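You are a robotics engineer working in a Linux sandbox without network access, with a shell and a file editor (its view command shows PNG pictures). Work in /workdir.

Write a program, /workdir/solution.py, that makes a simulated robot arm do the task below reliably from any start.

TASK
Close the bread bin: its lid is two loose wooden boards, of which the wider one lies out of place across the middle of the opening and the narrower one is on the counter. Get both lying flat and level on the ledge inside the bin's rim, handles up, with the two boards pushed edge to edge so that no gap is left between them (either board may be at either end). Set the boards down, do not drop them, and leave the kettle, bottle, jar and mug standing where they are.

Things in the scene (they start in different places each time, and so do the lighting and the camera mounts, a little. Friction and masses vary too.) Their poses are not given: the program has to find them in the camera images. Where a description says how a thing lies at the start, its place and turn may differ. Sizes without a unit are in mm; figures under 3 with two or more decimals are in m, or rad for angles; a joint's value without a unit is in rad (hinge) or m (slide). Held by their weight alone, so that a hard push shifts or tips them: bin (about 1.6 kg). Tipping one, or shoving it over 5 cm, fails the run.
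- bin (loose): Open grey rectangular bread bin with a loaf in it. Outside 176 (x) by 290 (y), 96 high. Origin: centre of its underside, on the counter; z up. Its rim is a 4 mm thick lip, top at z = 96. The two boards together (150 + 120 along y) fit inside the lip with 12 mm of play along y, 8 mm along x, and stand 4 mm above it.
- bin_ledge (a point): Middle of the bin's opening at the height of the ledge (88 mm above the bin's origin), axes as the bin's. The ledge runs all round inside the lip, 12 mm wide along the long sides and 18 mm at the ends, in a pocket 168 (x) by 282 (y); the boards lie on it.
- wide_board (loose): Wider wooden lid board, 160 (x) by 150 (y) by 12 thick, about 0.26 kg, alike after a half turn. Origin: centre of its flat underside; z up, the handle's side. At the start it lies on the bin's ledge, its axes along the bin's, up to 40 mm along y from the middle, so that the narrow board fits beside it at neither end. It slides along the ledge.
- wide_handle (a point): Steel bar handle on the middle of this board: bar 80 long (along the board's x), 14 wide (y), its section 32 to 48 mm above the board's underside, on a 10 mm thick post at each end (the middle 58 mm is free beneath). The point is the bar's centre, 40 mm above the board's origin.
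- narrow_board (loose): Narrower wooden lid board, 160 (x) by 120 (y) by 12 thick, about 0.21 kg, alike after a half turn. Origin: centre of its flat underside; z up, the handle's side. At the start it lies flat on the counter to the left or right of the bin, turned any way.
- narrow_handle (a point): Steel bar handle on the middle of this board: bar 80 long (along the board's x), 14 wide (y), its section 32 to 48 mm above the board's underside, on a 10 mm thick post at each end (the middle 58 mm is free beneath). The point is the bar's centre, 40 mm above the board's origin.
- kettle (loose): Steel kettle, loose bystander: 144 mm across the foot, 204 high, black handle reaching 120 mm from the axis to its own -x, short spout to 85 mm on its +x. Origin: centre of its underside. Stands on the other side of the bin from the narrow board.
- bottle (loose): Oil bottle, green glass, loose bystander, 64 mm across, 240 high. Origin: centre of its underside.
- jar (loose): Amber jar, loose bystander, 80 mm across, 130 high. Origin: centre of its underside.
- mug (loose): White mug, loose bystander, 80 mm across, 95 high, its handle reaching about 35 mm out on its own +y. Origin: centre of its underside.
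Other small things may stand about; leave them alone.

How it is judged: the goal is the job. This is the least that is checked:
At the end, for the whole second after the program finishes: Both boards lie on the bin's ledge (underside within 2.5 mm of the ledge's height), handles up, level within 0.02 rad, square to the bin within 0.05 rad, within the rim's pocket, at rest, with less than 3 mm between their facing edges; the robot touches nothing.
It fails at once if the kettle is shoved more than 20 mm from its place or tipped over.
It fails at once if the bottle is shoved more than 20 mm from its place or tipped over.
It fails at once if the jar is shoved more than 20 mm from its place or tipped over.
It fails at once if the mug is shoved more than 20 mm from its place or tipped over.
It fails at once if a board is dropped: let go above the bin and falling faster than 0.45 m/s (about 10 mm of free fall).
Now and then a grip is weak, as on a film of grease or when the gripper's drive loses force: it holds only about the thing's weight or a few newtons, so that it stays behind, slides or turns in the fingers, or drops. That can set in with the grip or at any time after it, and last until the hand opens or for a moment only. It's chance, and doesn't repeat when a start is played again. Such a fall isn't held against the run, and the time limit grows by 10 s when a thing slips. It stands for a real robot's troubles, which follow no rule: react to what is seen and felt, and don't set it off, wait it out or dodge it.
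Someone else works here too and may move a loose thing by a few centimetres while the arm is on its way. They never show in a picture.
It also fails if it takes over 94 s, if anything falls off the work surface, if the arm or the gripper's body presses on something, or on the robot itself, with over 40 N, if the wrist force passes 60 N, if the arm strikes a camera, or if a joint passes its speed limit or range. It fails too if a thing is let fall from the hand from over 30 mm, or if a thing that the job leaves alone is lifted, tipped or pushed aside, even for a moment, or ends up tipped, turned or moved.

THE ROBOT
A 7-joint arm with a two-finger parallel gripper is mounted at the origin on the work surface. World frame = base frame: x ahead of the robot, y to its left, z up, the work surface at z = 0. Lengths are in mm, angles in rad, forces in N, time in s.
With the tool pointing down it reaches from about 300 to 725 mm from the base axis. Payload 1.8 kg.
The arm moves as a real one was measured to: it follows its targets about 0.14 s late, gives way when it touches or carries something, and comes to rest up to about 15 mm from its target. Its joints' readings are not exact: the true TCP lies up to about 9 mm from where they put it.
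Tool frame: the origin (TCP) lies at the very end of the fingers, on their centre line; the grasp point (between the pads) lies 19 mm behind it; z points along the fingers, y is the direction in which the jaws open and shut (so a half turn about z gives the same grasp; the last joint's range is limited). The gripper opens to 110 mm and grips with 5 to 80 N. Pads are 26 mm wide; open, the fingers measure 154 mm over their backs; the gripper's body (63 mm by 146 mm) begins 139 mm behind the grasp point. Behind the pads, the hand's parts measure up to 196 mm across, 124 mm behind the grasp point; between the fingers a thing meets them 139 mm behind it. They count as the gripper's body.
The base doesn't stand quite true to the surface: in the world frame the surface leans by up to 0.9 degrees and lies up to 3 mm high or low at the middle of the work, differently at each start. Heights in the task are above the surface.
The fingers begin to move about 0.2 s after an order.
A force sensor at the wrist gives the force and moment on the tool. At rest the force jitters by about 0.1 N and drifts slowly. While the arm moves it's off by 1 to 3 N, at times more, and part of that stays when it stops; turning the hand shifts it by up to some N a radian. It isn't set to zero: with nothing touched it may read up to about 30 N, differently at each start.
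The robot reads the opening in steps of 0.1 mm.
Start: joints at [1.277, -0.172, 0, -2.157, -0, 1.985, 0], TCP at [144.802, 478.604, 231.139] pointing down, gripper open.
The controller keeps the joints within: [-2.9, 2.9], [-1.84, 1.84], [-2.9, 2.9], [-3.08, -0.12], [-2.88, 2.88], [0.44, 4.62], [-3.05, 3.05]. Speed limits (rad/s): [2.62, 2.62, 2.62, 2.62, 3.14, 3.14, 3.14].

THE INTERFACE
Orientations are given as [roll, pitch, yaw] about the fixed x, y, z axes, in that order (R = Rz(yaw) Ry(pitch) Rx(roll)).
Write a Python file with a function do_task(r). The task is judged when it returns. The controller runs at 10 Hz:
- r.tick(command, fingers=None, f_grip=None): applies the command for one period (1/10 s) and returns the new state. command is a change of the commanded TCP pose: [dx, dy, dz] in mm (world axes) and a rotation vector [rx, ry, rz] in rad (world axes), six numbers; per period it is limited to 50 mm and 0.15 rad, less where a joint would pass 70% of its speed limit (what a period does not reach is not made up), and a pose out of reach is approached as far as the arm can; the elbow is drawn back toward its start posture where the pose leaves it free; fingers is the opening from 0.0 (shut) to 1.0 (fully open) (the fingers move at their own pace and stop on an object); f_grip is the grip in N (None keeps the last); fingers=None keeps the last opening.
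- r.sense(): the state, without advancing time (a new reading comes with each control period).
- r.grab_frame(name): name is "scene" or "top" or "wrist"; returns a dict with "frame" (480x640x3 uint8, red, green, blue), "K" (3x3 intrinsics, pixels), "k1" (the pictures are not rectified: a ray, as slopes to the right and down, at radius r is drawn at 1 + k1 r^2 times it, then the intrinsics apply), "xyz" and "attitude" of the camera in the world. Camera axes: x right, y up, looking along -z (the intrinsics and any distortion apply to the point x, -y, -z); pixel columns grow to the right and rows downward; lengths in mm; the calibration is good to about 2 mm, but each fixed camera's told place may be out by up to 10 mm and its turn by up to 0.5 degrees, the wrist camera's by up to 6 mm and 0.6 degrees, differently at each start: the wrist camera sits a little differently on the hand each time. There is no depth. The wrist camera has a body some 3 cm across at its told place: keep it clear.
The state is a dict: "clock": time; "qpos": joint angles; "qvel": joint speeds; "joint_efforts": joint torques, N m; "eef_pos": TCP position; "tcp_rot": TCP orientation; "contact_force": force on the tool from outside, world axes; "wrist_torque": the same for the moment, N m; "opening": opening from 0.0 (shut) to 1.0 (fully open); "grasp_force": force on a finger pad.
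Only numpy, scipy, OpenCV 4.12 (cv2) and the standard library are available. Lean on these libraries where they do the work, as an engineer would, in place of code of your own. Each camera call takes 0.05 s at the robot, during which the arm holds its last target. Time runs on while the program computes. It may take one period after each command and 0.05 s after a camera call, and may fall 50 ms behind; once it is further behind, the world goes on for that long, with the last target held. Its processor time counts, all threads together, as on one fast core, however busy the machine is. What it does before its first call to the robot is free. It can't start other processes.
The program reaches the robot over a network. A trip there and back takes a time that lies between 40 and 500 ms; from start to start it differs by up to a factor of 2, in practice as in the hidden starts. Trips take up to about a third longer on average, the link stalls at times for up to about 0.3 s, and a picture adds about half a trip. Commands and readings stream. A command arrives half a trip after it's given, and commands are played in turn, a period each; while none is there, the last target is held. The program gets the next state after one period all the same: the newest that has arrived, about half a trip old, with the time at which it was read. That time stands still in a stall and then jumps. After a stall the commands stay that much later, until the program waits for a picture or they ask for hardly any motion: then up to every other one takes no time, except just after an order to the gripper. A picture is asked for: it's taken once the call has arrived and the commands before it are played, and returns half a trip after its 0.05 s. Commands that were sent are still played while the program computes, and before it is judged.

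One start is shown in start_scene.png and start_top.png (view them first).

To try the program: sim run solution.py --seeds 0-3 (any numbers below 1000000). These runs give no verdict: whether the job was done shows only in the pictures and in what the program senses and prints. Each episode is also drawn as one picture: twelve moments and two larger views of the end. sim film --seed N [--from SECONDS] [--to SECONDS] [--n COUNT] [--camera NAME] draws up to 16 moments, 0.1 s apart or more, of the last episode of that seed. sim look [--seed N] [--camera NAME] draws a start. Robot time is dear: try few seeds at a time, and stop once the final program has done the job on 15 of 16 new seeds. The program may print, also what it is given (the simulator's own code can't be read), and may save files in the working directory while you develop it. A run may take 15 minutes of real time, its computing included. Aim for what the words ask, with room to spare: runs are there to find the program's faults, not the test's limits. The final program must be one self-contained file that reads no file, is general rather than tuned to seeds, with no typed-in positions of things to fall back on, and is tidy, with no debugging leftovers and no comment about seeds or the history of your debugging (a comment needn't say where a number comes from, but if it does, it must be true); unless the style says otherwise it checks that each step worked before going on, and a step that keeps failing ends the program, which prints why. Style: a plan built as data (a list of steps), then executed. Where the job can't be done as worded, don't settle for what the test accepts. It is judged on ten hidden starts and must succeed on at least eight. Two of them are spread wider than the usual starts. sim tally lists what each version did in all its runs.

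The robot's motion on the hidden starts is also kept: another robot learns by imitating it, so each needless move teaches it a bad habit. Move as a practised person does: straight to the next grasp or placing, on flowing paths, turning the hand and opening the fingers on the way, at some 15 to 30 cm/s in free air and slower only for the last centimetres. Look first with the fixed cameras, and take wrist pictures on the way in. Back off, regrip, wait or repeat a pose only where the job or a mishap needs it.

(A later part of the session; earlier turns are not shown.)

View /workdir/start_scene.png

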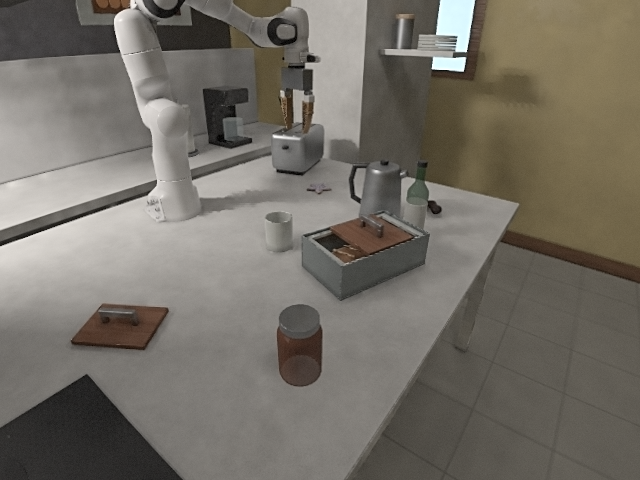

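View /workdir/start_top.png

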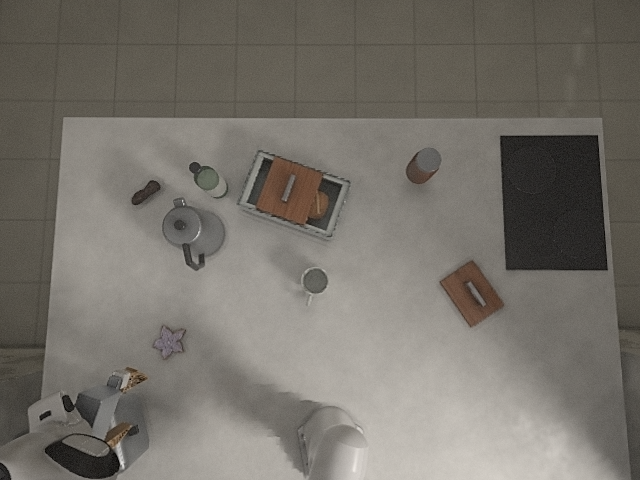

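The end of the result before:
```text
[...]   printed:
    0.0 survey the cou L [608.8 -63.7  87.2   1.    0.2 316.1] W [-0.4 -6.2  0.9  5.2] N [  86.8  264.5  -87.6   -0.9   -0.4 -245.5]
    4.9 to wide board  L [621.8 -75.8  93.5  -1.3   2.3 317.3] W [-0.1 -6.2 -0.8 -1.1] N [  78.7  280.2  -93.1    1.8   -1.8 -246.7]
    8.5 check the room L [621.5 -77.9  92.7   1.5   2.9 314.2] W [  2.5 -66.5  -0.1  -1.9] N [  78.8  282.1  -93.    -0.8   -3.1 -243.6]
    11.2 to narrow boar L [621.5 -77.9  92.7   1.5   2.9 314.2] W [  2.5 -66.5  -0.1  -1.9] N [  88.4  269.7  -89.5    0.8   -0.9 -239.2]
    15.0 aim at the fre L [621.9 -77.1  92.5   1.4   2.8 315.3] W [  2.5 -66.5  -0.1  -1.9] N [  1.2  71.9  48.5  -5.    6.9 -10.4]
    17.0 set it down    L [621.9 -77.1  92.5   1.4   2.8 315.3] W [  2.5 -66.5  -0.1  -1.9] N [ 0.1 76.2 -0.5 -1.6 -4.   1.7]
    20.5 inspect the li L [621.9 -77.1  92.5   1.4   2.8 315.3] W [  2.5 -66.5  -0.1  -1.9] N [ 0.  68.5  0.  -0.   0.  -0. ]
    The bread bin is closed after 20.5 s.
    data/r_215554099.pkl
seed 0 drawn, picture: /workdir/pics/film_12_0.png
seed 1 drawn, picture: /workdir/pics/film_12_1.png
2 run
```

View /workdir/pics/film_12_0.png

```bash
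cd /workdir; cat > show.py <<'E'
import sys,pickle
exec(open('solution.py').read())
np.set_printoptions(precision=1,suppress=True,linewidth=200)
def p6(T):return np.r_[T[:3,3],Rotation.from_matrix(T[:3,:3]).as_euler('xyz')*1000]
def draw(im,v,T,ol,col,k=1):
    rows=ol(np.linalg.solve(T,v.camera[:,3])[:3])
    for p in v.project(place_points(T,rows[:,:3])):cv2.circle(im,tuple((((p+.5)*k-.5)*16).astype(int).tolist()),10,col,-1,cv2.LINE_AA,4)
def load(n):return pickle.load(open(f'data/r_{n}.pkl','rb'))
def grid(o,n=3):
    while len(o)%n:o.append(o[0]*0)
    return np.vstack([np.hstack(o[i:i+n]) for i in range(0,len(o),n)])
if __name__=='__main__':
  if sys.argv[1]=='pics':
    o=[]
    for n in sys.argv[2:]:
        L,F=load(n)
        for q in F[2:]:
            a=q['after'];v=View(q['shot'],a['fix'] if q['cam']=='wrist' else np.eye(4));im=q['shot']['frame'][:,:,::-1].copy()
            for k,T in a['boards'].items():draw(im,v,T,board_outline(k),(0,255,0))
            draw(im,v,a['ledge'],ledge_outline,(0,0,255));cv2.putText(im,'%s %.1f'%(q['step'],q['state']['clock']),(5,470),0,.6,(255,255,255));o.append(im)
    cv2.imwrite('m.png',grid(o))
  else:
    L,F=load(sys.argv[2]);t0,t1=map(float,sys.argv[3:5]);f0=L[0][3]['contact_force']
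    for st,ref,trim,s,c in L:
        if t0<=s['clock']<=t1:
            T=pose_rpy(s['eef_pos'],s['tcp_rot']);R=ref[:3,:3]@np.diag([1,-1,-1])
            print('%.1f %-8.8s'%(s['clock'],st),ref[:3,3],'e',(twist(ref,T).reshape(2,3)@R).ravel()*[1,1,1,1e3,1e3,1e3],'trim',trim[:3],'F',(s['contact_force']-f0)@R,'%.1f %.0f'%(s['opening']*110,s['grasp_force']))
E
python3 show.py pics 215555371 215554099; python3 show.py log 215555371 4.5 22
```

View /workdir/m.png

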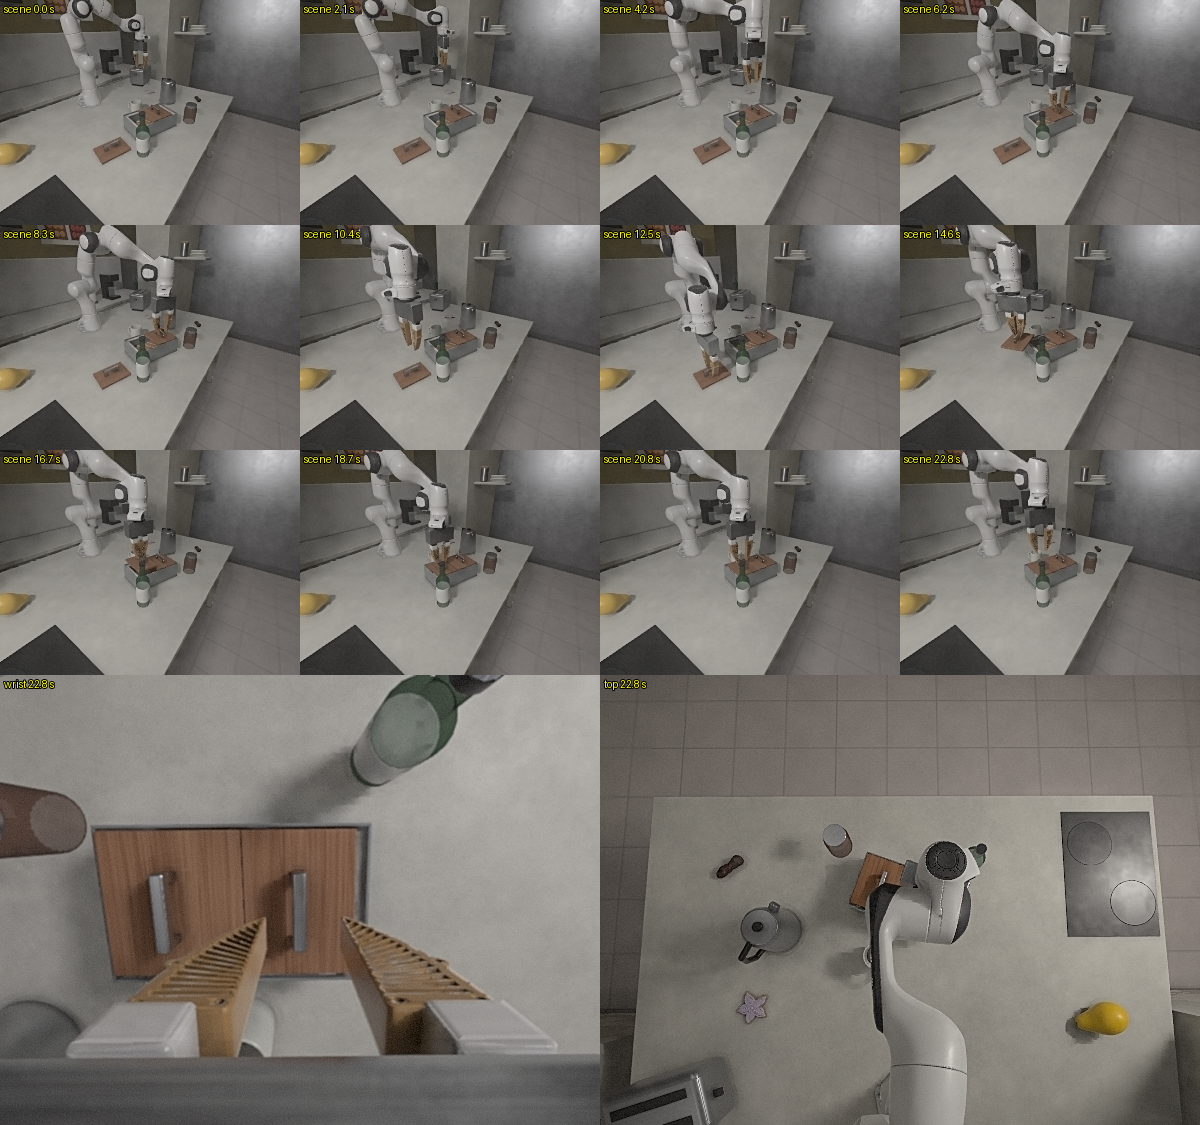

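```text
4.6 reach fo [618.7  34.3 170.4] e [-14.3   1.5  47.6   1.7  -6.2  39.1] trim [-0.   1.1  1.9] F [ 1.8 -1.1 -1.1] 56.0 0
5.2 slide th [618.8  34.3 168.2] e [  1.9  -0.5  -5.6 -10.4   1.2  15. ] trim [-0.1  1.2  2.4] F [ 1.4 -1.3 -0.2] 56.0 0
5.3 slide th [618.7  35.1 163.3] e [  2.3  -1.5  -0.7 -10.5   1.1  14.7] trim [-0.3  1.4  2.5] F [ 1.3 -1.2 -0.1] 56.0 0
5.4 slide th [618.6  36.8 153.4] e [  3.1  -3.    9.2 -10.5   0.9  14.2] trim [-0.5  1.6  2.5] F [ 1.  -1.2 -0. ] 56.0 0
5.5 slide th [618.4  39.1 140.6] e [ 4.3 -4.3 21.9 -9.6 -0.2  9.3] trim [-0.6  1.8  2.6] F [ 1.4 -1.5  0.2] 56.0 0
5.6 slide th [618.8  42.9 128.3] e [ 5.2 -6.6 33.6 -8.2 -1.8  4.6] trim [-0.8  1.9  2.6] F [ 1.5 -0.8  0.5] 56.0 0
5.7 slide th [621.5  52.3 120.2] e [  4.8 -13.1  36.3  -4.8  -5.9   0.7] trim [-1.   1.9  2.6] F [ 2.2 -1.4  1.5] 56.0 0
5.8 slide th [625.7  64.4 118.6] e [  3.  -23.4  29.6  -3.8  -8.   -1.5] trim [-1.2  1.8  2.6] F [ 2.1 -1.7  0.2] 56.0 0
5.9 slide th [630.   76.7 118.7] e [  0.3 -32.9  16.9  -5.2  -7.4  -3.5] trim [-1.3  1.6  2.6] F [ 2.  -1.2  0.1] 56.0 0
6.0 slide th [632.9  84.9 118.7] e [ -2.4 -35.7   6.4  -8.9  -1.9  -4.8] trim [-1.3  1.3  2.5] F [ 2.6 -1.6 -0.2] 56.0 0
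6.1 slide th [633.9  87.9 118.7] e [ -5.8 -31.5   0.5 -11.5   5.2  -5.1] trim [-1.2  1.3  2.3] F [ 0.6 -0.5 -1. ] 56.0 0
6.2 slide th [634.3  89.  118.7] e [ -6.7 -24.1  -1.5 -10.2   6.   -4.8] trim [-0.7  1.1  2.4] F [ 0.9 -2.3  0.8] 56.0 1
6.3 slide th [634.7  90.2 118.7] e [-6.2 -8.1 -1.1 -3.9  1.8 -3.1] trim [-0.2  0.9  2.5] F [ 1.  -1.1  0.1] 56.0 0
6.4 slide th [635.1  91.3 118.8] e [-6.2 -3.7 -1.2 -2.9  2.1 -2.5] trim [0.4 0.7 2.6] F [ 1.1 -3.4  0.3] 56.0 2
6.5 slide th [635.5  92.4 118.8] e [-6.1 -4.5 -1.2 -3.4  5.3 -3.7] trim [0.9 0.5 2.7] F [ 0.3 -2.9  0.3] 56.0 1
6.6 slide th [635.9  93.6 118.8] e [-6.  -5.6 -1.2 -2.3  7.  -4.8] trim [1.5 0.3 2.8] F [ 0.4 -2.8  0.2] 56.0 1
6.7 slide th [636.3  94.7 118.8] e [-6.  -6.8 -1.1 -0.7  9.1 -6. ] trim [2.1 0.1 3. ] F [ 0.8 -3.4 -0.1] 56.0 1
6.8 slide th [636.7  95.8 118.8] e [-6.  -7.9 -1.1  0.2 10.5 -6.7] trim [ 2.6 -0.1  3.1] F [ 0.3 -4.   0.2] 56.0 1
7.0 slide th [637.1  96.9 118.8] e [-6.  -9.  -1.1  1.5 13.8 -8.1] trim [ 3.2 -0.3  3.2] F [ 0.  -4.8  0.5] 56.0 2
7.0 slide th [637.5  98.1 118.8] e [-5.9 -9.9 -1.   2.2 15.2 -8.8] trim [ 3.2 -0.3  3.2] F [ 0.6 -5.2  0.1] 56.0 2
7.1 slide th [635.5  92.2 118.8] e [-5.4 -2.6 -1.   3.3 15.3 -8.8] trim [ 3.2 -0.3  3.2] F [ 0.1 -4.5  0.6] 56.0 2
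7.2 slide th [632.9  84.9 118.7] e [-4.8  6.5 -1.   2.8 14.1 -8. ] trim [ 3.2 -0.3  3.2] F [ 0.4 -4.2 -0.4] 56.0 2
7.9 reach fo [632.2  82.8 118.7] e [  5.1   3.   -1.7  14.2  -0.8 -11.5] trim [ 2.7 -0.1  3.3] F [ 1.5 -0.6 -0.1] 56.0 0
8.0 reach fo [632.1  82.6 123.7] e [ 4.8  3.9 -6.7 14.5 -0.7 -9.3] trim [ 2.2 -0.   3.5] F [ 1.1 -1.  -0.4] 56.0 0
8.1 reach fo [631.6  80.9 133.3] e [  4.5   6.  -16.3  14.7  -0.5  -1.5] trim [ 1.7 -0.2  3.6] F [ 1.3 -0.5 -0.6] 56.0 0
8.2 reach fo [629.9  75.5 145.9] e [  3.8  10.5 -28.4  10.   -0.5  24.7] trim [ 1.2 -0.4  3.8] F [ 1.2 -0.6 -0.8] 56.0 0
8.3 reach fo [626.6  64.7 157.6] e [  1.5  20.2 -37.6   4.5   1.6  70.7] trim [ 0.9 -0.5  3.9] F [ 1.7 -0.6 -1.4] 56.0 0
8.4 reach fo [621.7  49.  166.2] e [ -3.4  34.3 -38.    1.2   4.1 127.3] trim [ 0.6 -0.5  3.9] F [ 1.5 -1.1 -1.2] 56.0 0
8.5 reach fo [616.5  32.  171.1] e [ -9.1  46.  -30.1   2.9   3.3 170.1] trim [ 0.5 -0.5  3.9] F [ 0.7 -0.4  0.2] 56.0 0
8.6 reach fo [611.1  14.6 173.6] e [-13.5  51.7 -17.7   6.7   2.9 189.8] trim [ 0.4 -0.4  4. ] F [ 1.3  0.2 -1. ] 56.0 0
8.7 reach fo [605.7  -2.8 174.5] e [-15.6  53.3  -7.1  10.9  -0.  199.5] trim [ 0.3 -0.5  4. ] F [ 1.6 -0.7  0.3] 56.0 0
8.8 reach fo [600.5 -20.2 174.5] e [-19.6  56.4  -1.8  14.4  -2.7 221.5] trim [ 0.1 -0.5  4. ] F [3.6 0.9 0.2] 56.0 0
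8.9 reach fo [595.6 -37.7 174.5] e [-23.1  53.4   1.4  15.   -1.4 230.4] trim [-0.1 -0.5  3.9] F [ 1.8 -1.  -1.2] 56.0 0
9.0 reach fo [591.  -55.4 174.5] e [-29.7  51.1   1.2  11.8   3.2 237.8] trim [-0.3 -0.5  3.9] F [ 2.6 -1.3  1.4] 56.0 0
9.1 reach fo [586.9 -73.1 174.5] e [-35.2  46.9  -0.1   8.3   7.1 235.3] trim [-0.4 -0.4  3.8] F [ 1.8 -2.   0.7] 56.0 0
9.2 reach fo [583.1 -90.9 174.5] e [-39.   42.1  -1.2   6.5   8.8 230.7] trim [-0.6 -0.4  3.8] F [ 3.2 -0.4 -0.8] 56.0 0
9.3 reach fo [ 579.7 -108.8  174.5] e [-45.2  39.6  -1.6   5.6   9.7 243.5] trim [-0.7 -0.4  3.9] F [2.1 0.1 0.2] 56.0 0
9.4 reach fo [ 576.6 -126.8  174.5] e [-48.5  34.4  -1.6   5.1  10.2 243.5] trim [-0.8 -0.3  3.9] F [ 2.  -0.4  0.2] 56.0 0
9.4 reach fo [ 574.  -144.8  174.5] e [-55.4  31.2  -1.5   4.8  10.4 262.1] trim [-0.9 -0.3  3.9] F [1.9 0.3 0.9] 56.0 0
9.6 reach fo [ 571.7 -162.9  174.5] e [-52.8  22.8  -1.1   4.4   9.9 240.7] trim [-1.  -0.3  4. ] F [ 2.2  0.8 -0.3] 56.0 0
9.7 reach fo [ 569.8 -181.   174.5] e [-58.2  18.2  -1.    4.    9.4 255.1] trim [-1.1 -0.2  4. ] F [2.9 0.8 1. ] 56.0 0
9.7 reach fo [ 568.2 -199.2  174.2] e [-68.9  14.1  -0.5   3.8   9.1 293. ] trim [-1.2 -0.2  4. ] F [ 2.2 -0.9 -1.2] 56.0 0
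9.8 reach fo [ 566.6 -217.2  171.9] e [-67.3   5.9   2.1   3.8   7.9 281.6] trim [-1.2 -0.2  4. ] F [1.5 0.4 0.1] 56.0 0
10.0 reach fo [ 565.1 -235.   166.6] e [-61.8  -2.6   8.    4.6   6.2 256.1] trim [-1.2 -0.2  4. ] F [ 1.1 -2.3 -2. ] 56.0 0
10.1 reach fo [ 563.7 -251.8  157. ] e [-58.6  -7.6  18.7   7.5   2.8 245.5] trim [-1.2 -0.2  4. ] F [ 0.5 -0.  -0.4] 56.0 0
10.2 reach fo [ 562.4 -266.4  141.8] e [-54.  -11.   33.4   8.5  -1.3 232.6] trim [-1.1 -0.2  4. ] F [ 0.7 -0.5  0.5] 56.0 0
10.3 reach fo [ 561.6 -275.9  122.6] e [-46.4 -13.1  49.3   6.4  -3.6 205.8] trim [-1.  -0.1  3.9] F [ 2.7 -0.8 -0.2] 56.0 0
10.4 reach fo [ 561.2 -280.3  105.2] e [-29.9 -12.4  55.9   7.7  -3.2 139.3] trim [-0.9 -0.1  3.9] F [1.9 0.4 0.1] 56.0 0
10.5 reach fo [ 561.1 -281.9   91.8] e [-17.  -10.3  55.6   8.3  -3.   89.1] trim [-0.6 -0.   3.8] F [3.7 1.3 0.6] 56.0 0
10.6 reach fo [ 561.1 -282.2   83.2] e [-8.5 -8.1 51.4  8.  -4.  58.4] trim [-0.4  0.   3.8] F [3.7 0.5 0.5] 56.0 0
11.1 grasp it [ 561.1 -282.3   80.1] e [ 0.6 -0.8 -3.8 -3.7 -8.2 23.9] trim [-0.2  0.   4.2] F [ 2.5  0.4 -0.3] 56.0 0
11.3 grasp it [ 561.7 -282.8   75.2] e [  0.6  -1.4   1.2  -4.4 -10.   21.8] trim [-0.1  0.   4.2] F [ 2.3  0.1 -0.4] 56.0 0
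11.4 grasp it [ 562.7 -283.6   65.3] e [  0.3  -2.5  11.1  -6.4 -12.6  19. ] trim [0.  0.1 4.2] F [ 2.5 -0.1 -0.3] 56.0 0
11.4 grasp it [ 563.4 -284.1   53.4] e [ -0.3  -2.9  23.   -6.9 -13.9  16.9] trim [0.1 0.1 4.2] F [ 2.3  0.3 -0.7] 56.0 0
11.6 grasp it [ 563.9 -284.3   41.4] e [ -1.2  -2.2  34.5  -4.2 -12.   15.1] trim [0.2 0.1 4.2] F [2.1 0.3 0.3] 56.0 0
11.7 grasp it [ 564.  -284.3   30.5] e [-1.7 -0.9 41.2  1.7 -8.3 11.6] trim [0.2 0.1 4.1] F [2.9 0.4 1.3] 56.0 0
11.8 grasp it [ 564.1 -284.3   24.6] e [-1.6 -0.3 38.1  5.  -5.8  7.7] trim [0.1 0.1 4.1] F [3.2 0.3 0.8] 56.0 0
11.8 grasp it [ 564.1 -284.3   24. ] e [-1.3 -0.3 30.4  5.5 -4.8  5.4] trim [0.1 0.1 4.1] F [ 3.1 -0.3  0.1] 56.0 0
12.0 grasp it [ 564.1 -284.3   24. ] e [-0.8 -0.7 12.9  3.6 -4.   2.8] trim [ 0. -0.  4.] F [ 2.5  0.6 -1.3] 56.0 0
12.1 grasp it [ 564.1 -284.3   24. ] e [-0.7 -1.2  2.8  0.7 -3.7  2.5] trim [ 0.1 -0.1  4. ] F [ 2.3  0.7 -1.4] 56.0 0
12.2 grasp it [ 564.1 -284.3   24. ] e [-0.9 -2.1 -2.3 -2.8 -1.9  2. ] trim [ 0.1 -0.1  4. ] F [ 2.2  0.2 -1.4] 56.0 0
12.2 grasp it [ 564.1 -284.3   24. ] e [-1.1 -2.3 -2.7 -3.3 -0.6  1.7] trim [ 0.1 -0.1  4. ] F [ 1.9  0.1 -0.3] 56.0 0
12.4 grasp it [ 564.1 -284.3   24. ] e [-1.3 -1.3 -2.1 -1.4  1.9  0.9] trim [ 0.1 -0.1  4. ] F [ 1.8  0.5 -0.7] 56.0 0
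12.5 grasp it [ 564.1 -284.3   24. ] e [-1.7 -0.4 -1.2 -0.6  4.8  0.4] trim [ 0.1 -0.1  4. ] F [ 1.7 -0.1 -0.1] 56.0 0
12.6 grasp it [ 564.1 -284.3   24. ] e [-2.1  0.2 -0.8  0.2  7.   0.1] trim [ 0.1 -0.1  4. ] F [2.  0.3 0.1] 56.0 0
12.7 grasp it [ 564.1 -284.3   24. ] e [-2.7  0.5 -0.8  0.9  9.8 -0.5] trim [ 0.1 -0.1  4. ] F [ 2.5 -0.  -0.3] 23.8 0
12.8 grasp it [ 564.1 -284.3   24. ] e [-3.2  0.3 -0.9  0.2 12.2 -1.3] trim [ 0.1 -0.1  4. ] F [ 2.9 -0.6  2.2] 11.7 40
12.9 carry it [ 564.1 -284.3   24. ] e [-3.3  0.5 -0.9  0.6 14.3 -2.1] trim [-0.1 -0.4  4.1] F [ 2.5 -0.2  0.3] 11.7 40
12.9 carry it [ 564.1 -284.3   29. ] e [-3.4  0.6 -5.9  1.  15.9 -2.9] trim [-0.2 -0.7  4.2] F [ 2.8 -0.2  0.5] 11.7 40
13.0 carry it [ 564.1 -284.3   39. ] e [ -3.5   0.7 -15.9   1.4  17.4  -3.7] trim [-0.3 -1.   4.2] F [2.7 0.1 0.5] 11.7 40
13.2 carry it [ 564.1 -284.3   54. ] e [ -2.8   0.6 -30.7   0.7  14.7  -5.3] trim [-0.5 -1.3  4.3] F [ 1.9  0.3 -1.3] 11.7 40
13.3 carry it [ 564.1 -284.3   74. ] e [ -1.   -0.6 -50.1  -4.6   4.9  -7.7] trim [-0.6 -1.5  4.4] F [ 1.9 -0.4 -3.4] 11.7 40
13.3 carry it [ 564.  -284.2   99. ] e [ -0.1  -1.6 -71.8  -9.5   0.2  -9. ] trim [-0.6 -1.6  4.4] F [ 2.   0.8 -3.7] 11.7 40
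13.5 carry it [ 563.  -281.9  124.5] e [  2.1  -0.1 -83.9 -14.4  -2.9 -24.1] trim [-0.6 -1.6  4.4] F [ 1.9 -0.9 -3.6] 11.7 40
13.6 carry it [ 559.8 -275.2  146.5] e [  8.1   5.  -90.5 -15.8  -4.  -69. ] trim [-0.5 -1.6  4.4] F [ 2.1 -0.5 -4.5] 11.7 40
13.6 carry it [ 554.9 -264.7  161.5] e [  18.1   11.2  -93.9  -15.8   -4.5 -138. ] trim [-0.5 -1.6  4.4] F [ 2.1 -0.3 -4.8] 11.7 40
13.8 carry it [ 549.3 -252.6  170.1] e [  28.7   16.9  -64.5  -11.2   -5.2 -205.8] trim [-0.5 -1.7  4.6] F [ 2.4 -0.2 -2. ] 11.7 40
13.9 carry it [ 543.3 -239.9  174.3] e [  36.2   18.6  -40.2   -4.5   -3.2 -253.2] trim [-0.6 -1.7  4.6] F [ 2.5 -1.8 -2.1] 11.7 40
14.0 carry it [ 537.4 -227.1  175.5] e [  40.9   18.6  -18.1   -0.    -1.5 -274.9] trim [-0.6 -1.8  4.7] F [ 2.7 -1.8  1. ] 11.7 40
14.1 carry it [ 532.  -213.9  175.6] e [  45.1   17.7   -4.7    6.5   -2.6 -287.2] trim [-0.7 -1.8  4.7] F [1.1 0.2 0.4] 11.7 40
14.2 carry it [ 527.9 -200.3  175.6] e [  48.7   13.4    0.4    9.2   -3.3 -299.4] trim [-0.9 -1.9  4.6] F [ 1.  -0.1 -1.2] 11.7 40
14.2 carry it [ 525.6 -186.3  175.6] e [  52.2    5.1    1.     6.    -0.9 -323.1] trim [-1.1 -1.9  4.5] F [ 1.9 -1.1 -2.6] 11.7 40
14.3 carry it [ 525.  -172.1  175.6] e [  52.8   -5.7   -0.3    2.6    2.5 -339. ] trim [-1.2 -2.   4.5] F [ 1.6 -1.4 -1.9] 11.7 40
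14.4 carry it [ 526.4 -158.   175.6] e [  44.7  -16.7   -3.1    0.2    6.5 -314.5] trim [-1.4 -2.1  4.5] F [ 1.5 -1.  -3.6] 11.7 40
14.5 carry it [ 529.6 -144.2  175.6] e [  41.7  -28.    -4.     0.3    7.4 -332.1] trim [-1.5 -2.1  4.6] F [ 1.8 -0.4 -2.3] 11.7 40
14.7 carry it [ 534.5 -130.8  175.6] e [  31.1  -35.3   -4.3    0.8    8.  -312.3] trim [-1.6 -2.2  4.7] F [ 1.4 -2.7 -2.8] 11.7 40
14.8 carry it [ 540.9 -118.1  175.6] e [  22.7  -42.1   -4.     1.7    7.4 -319.8] trim [-1.7 -2.2  4.8] F [ 1.8 -2.  -2.3] 11.7 40
14.9 carry it [ 548.1 -105.9  175.5] e [  11.6  -43.4   -3.3    2.5    6.7 -304.8] trim [-1.7 -2.3  4.9] F [ 1.2 -2.7 -4.5] 11.7 40
14.9 carry it [555.4 -93.7 174.8] e [   5.2  -49.2   -2.4    3.6    5.5 -333.4] trim [-1.8 -2.4  5. ] F [ 2.5 -1.6 -2.5] 11.7 40
15.0 carry it [562.6 -81.9 173.2] e [  -3.   -50.9   -0.7    4.4    5.  -338.1] trim [-1.8 -2.4  5.1] F [ 1.3 -2.4 -3.7] 11.7 40
15.2 carry it [568.4 -72.4 170.7] e [ -10.3  -41.9    2.8    4.9    3.9 -275.3] trim [-1.8 -2.5  5.2] F [ 0.6 -0.6 -2.2] 11.7 40
15.2 carry it [572.6 -65.3 167.1] e [ -13.2  -40.6    6.8    5.2    2.6 -267.7] trim [-1.6 -2.7  5.3] F [ 1.6 -0.1 -3.3] 11.7 40
15.4 carry it [575.2 -61.  162.5] e [ -12.7  -28.9   10.9    4.9    0.7 -194.9] trim [-1.5 -2.8  5.3] F [ 2.3 -1.6 -2.5] 11.7 40
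15.5 carry it [576.  -59.7 157.8] e [ -11.   -18.7   13.3    3.5    1.4 -133.1] trim [-1.2 -3.   5.4] F [ 1.4 -0.8 -2.4] 11.7 40
16.2 set it d [576.  -59.7 157.6] e [ -5.2  -1.1  -4.2   0.6   4.8 -12.3] trim [-0.6 -3.1  5.8] F [ 1.3 -0.9 -2.4] 11.7 40
16.3 set it d [576.4 -60.1 152.7] e [ -5.8  -0.8   0.7   0.5   5.7 -13.7] trim [-0.1 -3.2  5.9] F [ 1.1 -0.9 -2.7] 11.7 40
16.4 set it d [576.9 -60.6 145.7] e [ -6.4  -0.4   7.7   0.4   6.5 -15.3] trim [ 0.5 -3.3  6. ] F [ 0.9 -1.2 -2.6] 11.7 40
16.5 set it d [577.2 -60.9 138.7] e [ -5.8   0.1  14.7   1.1   4.4 -15. ] trim [ 1.  -3.4  6.1] F [ 1.2 -0.8 -2.2] 11.7 40
16.6 set it d [577.3 -61.1 131.7] e [ -4.2   0.3  20.5   2.2   0.8 -13.8] trim [ 1.4 -3.5  6.1] F [ 1.1 -1.  -2.1] 11.7 40
16.6 set it d [577.3 -61.1 128.4] e [ -3.    0.1  21.4   2.8  -0.8 -12.8] trim [ 1.6 -3.5  6.2] F [ 1.3 -1.  -2.1] 11.7 40
16.8 set it d [577.3 -61.1 128.4] e [ -1.3  -0.7  14.4   3.1  -2.1 -10.7] trim [ 1.8 -3.5  6.2] F [ 1.4 -1.  -2.4] 11.7 40
16.9 set it d [577.3 -61.1 128.4] e [-0.4 -1.1  8.3  3.  -2.6 -9.3] trim [ 1.9 -3.4  6.2] F [ 2.4 -1.  -2.3] 11.7 40
17.0 set it d [577.3 -61.1 124.9] e [-0.3 -1.2  5.3  2.3 -0.1 -7.8] trim [ 2.  -3.3  6.2] F [ 1.6 -1.3 -3. ] 11.7 40
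17.1 set it d [577.3 -61.1 121.4] e [-1.3 -1.2  5.2  1.1  5.  -6.4] trim [ 2.  -3.2  6.2] F [ 1.7 -1.  -2.4] 11.7 40
17.2 set it d [577.3 -61.1 117.9] e [-1.7 -0.9  7.7  0.4  6.6 -5.1] trim [ 2.2 -3.1  6.2] F [ 1.3 -1.3 -2.7] 11.7 40
17.3 set it d [577.3 -61.1 114.4] e [-0.4 -0.3 10.9  0.9  2.2 -4.2] trim [ 2.4 -3.1  6.2] F [ 0.9 -1.1 -2.2] 11.7 40
17.4 set it d [577.3 -61.1 113.4] e [ 0.5  0.1 10.6  1.3 -1.1 -3.5] trim [ 2.4 -3.1  6.2] F [ 1.7 -1.1 -2.3] 11.7 40
17.5 set it d [577.3 -61.1 112.2] e [ 0.7  0.3  9.5  1.4 -2.  -2.8] trim [ 2.3 -3.   6.2] F [ 1.6 -0.3 -2.9] 11.7 40
17.6 set it d [577.3 -61.1 111. ] e [ 0.6  0.4  6.   1.1 -1.9 -2. ] trim [ 2.3 -3.   6.2] F [ 1.2 -0.7 -3.6] 11.7 40
17.6 set it d [577.3 -61.1 109.8] e [ 0.6  0.4  5.5  0.9 -1.5 -1.7] trim [ 2.2 -3.   6.2] F [ 1.3 -0.5 -3.3] 11.7 40
17.8 set it d [577.3 -61.1 108.6] e [ 0.7  0.5  4.3  0.6 -1.3 -1. ] trim [ 2.1 -3.   6.2] F [-0.7 -1.1  4. ] 11.7 40
17.9 let go   [577.3 -61.1 107.4] e [ 1.3  0.5  5.6 -0.  -3.1 -0.5] trim [ 2.1 -3.   6.2] F [ 0.8 -0.5 -1. ] 11.7 40
18.0 let go   [577.3 -61.1 112.8] e [ 1.4  0.4  0.  -0.3 -3.5 -0.3] trim [ 2.1 -3.   6.2] F [ 0.8 -0.6 -0.4] 11.7 40
18.1 let go   [577.3 -61.1 112.8] e [ 1.5  0.4 -0.  -0.6 -3.7 -0.2] trim [ 2.1 -3.   6.2] F [ 0.4 -0.6  1. ] 11.7 40
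18.2 let go   [577.3 -61.1 112.8] e [ 1.5  0.4 -0.  -1.  -4.   0.1] trim [ 2.1 -3.   6.2] F [ 0.5 -0.9  1.2] 11.7 40
18.3 let go   [577.3 -61.1 112.8] e [ 1.4  0.3  0.1 -1.4 -3.4  0.7] trim [ 2.1 -3.   6.2] F [ 1.7 -0.6 -1.2] 11.7 40
18.4 let go   [577.3 -61.1 112.8] e [ 1.5  0.2  0.2 -1.6 -3.5  1.2] trim [ 2.1 -3.   6.2] F [ 1.3 -0.6  0.1] 24.2 0
18.5 push it  [577.3 -61.1 112.8] e [ 2.  -0.   0.8 -1.9 -4.   1.4] trim [ 2.  -3.   6.2] F [ 1.4 -0.9 -0.1] 29.6 0
18.6 push it  [579.8 -57.1 114.2] e [ 1.3 -4.9 -0.3 -2.1 -1.2  2.1] trim [ 1.8 -2.9  6.1] F [ 1.4 -0.9  0. ] 29.9 0
18.7 push it  [584.  -50.5 116.5] e [ -0.3 -12.6  -2.4  -2.3   3.8   3. ] trim [ 1.7 -2.7  6. ] F [ 1.2 -1.  -0.3] 30.0 0
18.8 push it  [585.2 -48.5 117.2] e [ -0.8 -14.9  -3.   -2.6   5.2   3.5] trim [ 1.5 -2.7  5.9] F [ 1.2 -1.3 -0.3] 30.0 0
18.9 push it  [585.6 -47.4 117.3] e [ -0.5 -14.4  -2.3  -2.8   4.1   5.7] trim [ 1.3 -2.6  5.8] F [ 1.5 -1.1 -0.3] 30.0 0
19.0 push it  [586.  -46.3 117.3] e [  0.2 -10.9  -0.4  -2.1   1.3   6.6] trim [ 1.1 -2.5  5.7] F [ 1.6 -1.4 -0.7] 30.0 0
19.1 push it  [586.4 -45.1 117.3] e [ 0.5 -7.1  1.3 -1.8 -0.8  7.4] trim [ 0.9 -2.5  5.6] F [ 0.9 -1.7 -1.2] 30.0 0
19.2 push it  [586.8 -44.  117.3] e [ 0.3 -5.2  2.2 -2.9 -1.6  8.3] trim [ 0.8 -2.4  5.4] F [ 1.5 -2.9 -0.9] 30.0 1
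19.3 push it  [587.3 -42.9 117.3] e [ 0.3 -6.6  2.1 -3.4 -1.4  7.4] trim [ 0.8 -2.4  5.1] F [ 1.  -1.4 -0.5] 30.0 0
19.4 push it  [587.7 -41.8 117.3] e [ 0.2 -7.7  2.2 -3.5 -1.5  6.7] trim [ 0.8 -2.4  4.9] F [ 1.5 -2.1 -0.8] 30.0 1
19.5 push it  [588.1 -40.6 117.4] e [ 0.2 -8.8  2.2 -3.8 -1.5  5.7] trim [ 0.7 -2.4  4.7] F [ 2.2 -2.9 -0.9] 30.0 1
19.6 push it  [588.5 -39.5 117.4] e [  0.3 -10.    2.1  -4.   -1.6   4.8] trim [ 0.7 -2.4  4.5] F [ 2.  -3.1 -0.7] 30.0 1
19.7 push it  [588.9 -38.4 117.4] e [  0.3 -11.1   2.1  -4.2  -1.6   3.7] trim [ 0.7 -2.4  4.3] F [ 1.5 -3.3 -0.4] 30.0 1
19.8 push it  [589.3 -37.3 117.4] e [  0.3 -12.3   2.1  -4.5  -1.7   2.4] trim [ 0.7 -2.4  4.1] F [ 1.7 -4.  -0.4] 30.0 2
19.9 push it  [589.7 -36.1 117.4] e [  0.3 -13.4   2.1  -4.8  -1.7   1.2] trim [ 0.7 -2.4  4.1] F [ 1.6 -4.6 -0.3] 30.0 2
20.0 push it  [587.6 -42.  117.3] e [ 0.3 -7.2  2.1 -5.1 -1.5 -0.5] trim [ 0.7 -2.4  4.1] F [ 1.8 -5.   0.1] 30.0 2
20.1 push it  [584.4 -50.7 117.2] e [ 0.4  2.2  2.1 -5.3 -1.4 -1.3] trim [ 0.7 -2.4  4.1] F [ 1.8 -5.4  0.1] 30.0 2
20.2 withdraw [583.1 -54.5 117.2] e [ 0.4  6.   2.  -5.6 -1.4 -2.3] trim [ 0.6 -2.4  3.9] F [ 1.2 -3.7  0.5] 30.0 1
20.3 withdraw [583.1 -54.5 126.1] e [ 0.5  5.5 -7.  -5.7 -1.5 -2.8] trim [ 0.6 -2.3  3.7] F [ 1.  -1.4 -0.2] 30.0 0
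20.4 withdraw [583.  -54.5 140.1] e [  1.7   3.8 -21.1  -5.5  -4.2  -2.1] trim [ 0.6 -2.3  3.5] F [ 1.5 -0.5 -0.2] 47.5 0
20.5 withdraw [582.9 -55.  159.1] e [  2.7   0.4 -40.4  -6.   -4.9  -2. ] trim [ 0.4 -2.3  3.4] F [ 1.3 -1.2 -0.1] 55.0 0
20.6 withdraw [582.6 -55.7 178. ] e [  2.5  -2.5 -57.5  -7.6  -1.   -3. ] trim [ 0.3 -2.2  3.4] F [ 2.1 -1.1 -1.8] 55.9 0
20.7 withdraw [582.3 -56.6 191.8] e [  2.   -2.9 -64.   -9.1   4.6  -3.5] trim [ 0.2 -2.1  3.4] F [ 2.3 -0.7 -2.6] 56.0 0
20.8 withdraw [582.  -57.2 200.7] e [  2.2  -2.1 -58.1  -9.5   7.2  -3.5] trim [ 0.2 -1.8  3.4] F [ 1.3 -2.  -1.4] 56.0 0
20.9 inspect  [581.9 -57.5 204.1] e [  2.7  -1.6 -41.7  -9.1   6.2  -3.5] trim [ 0.2 -1.6  3.4] F [ 2.7 -1.8 -0.8] 56.0 0
```

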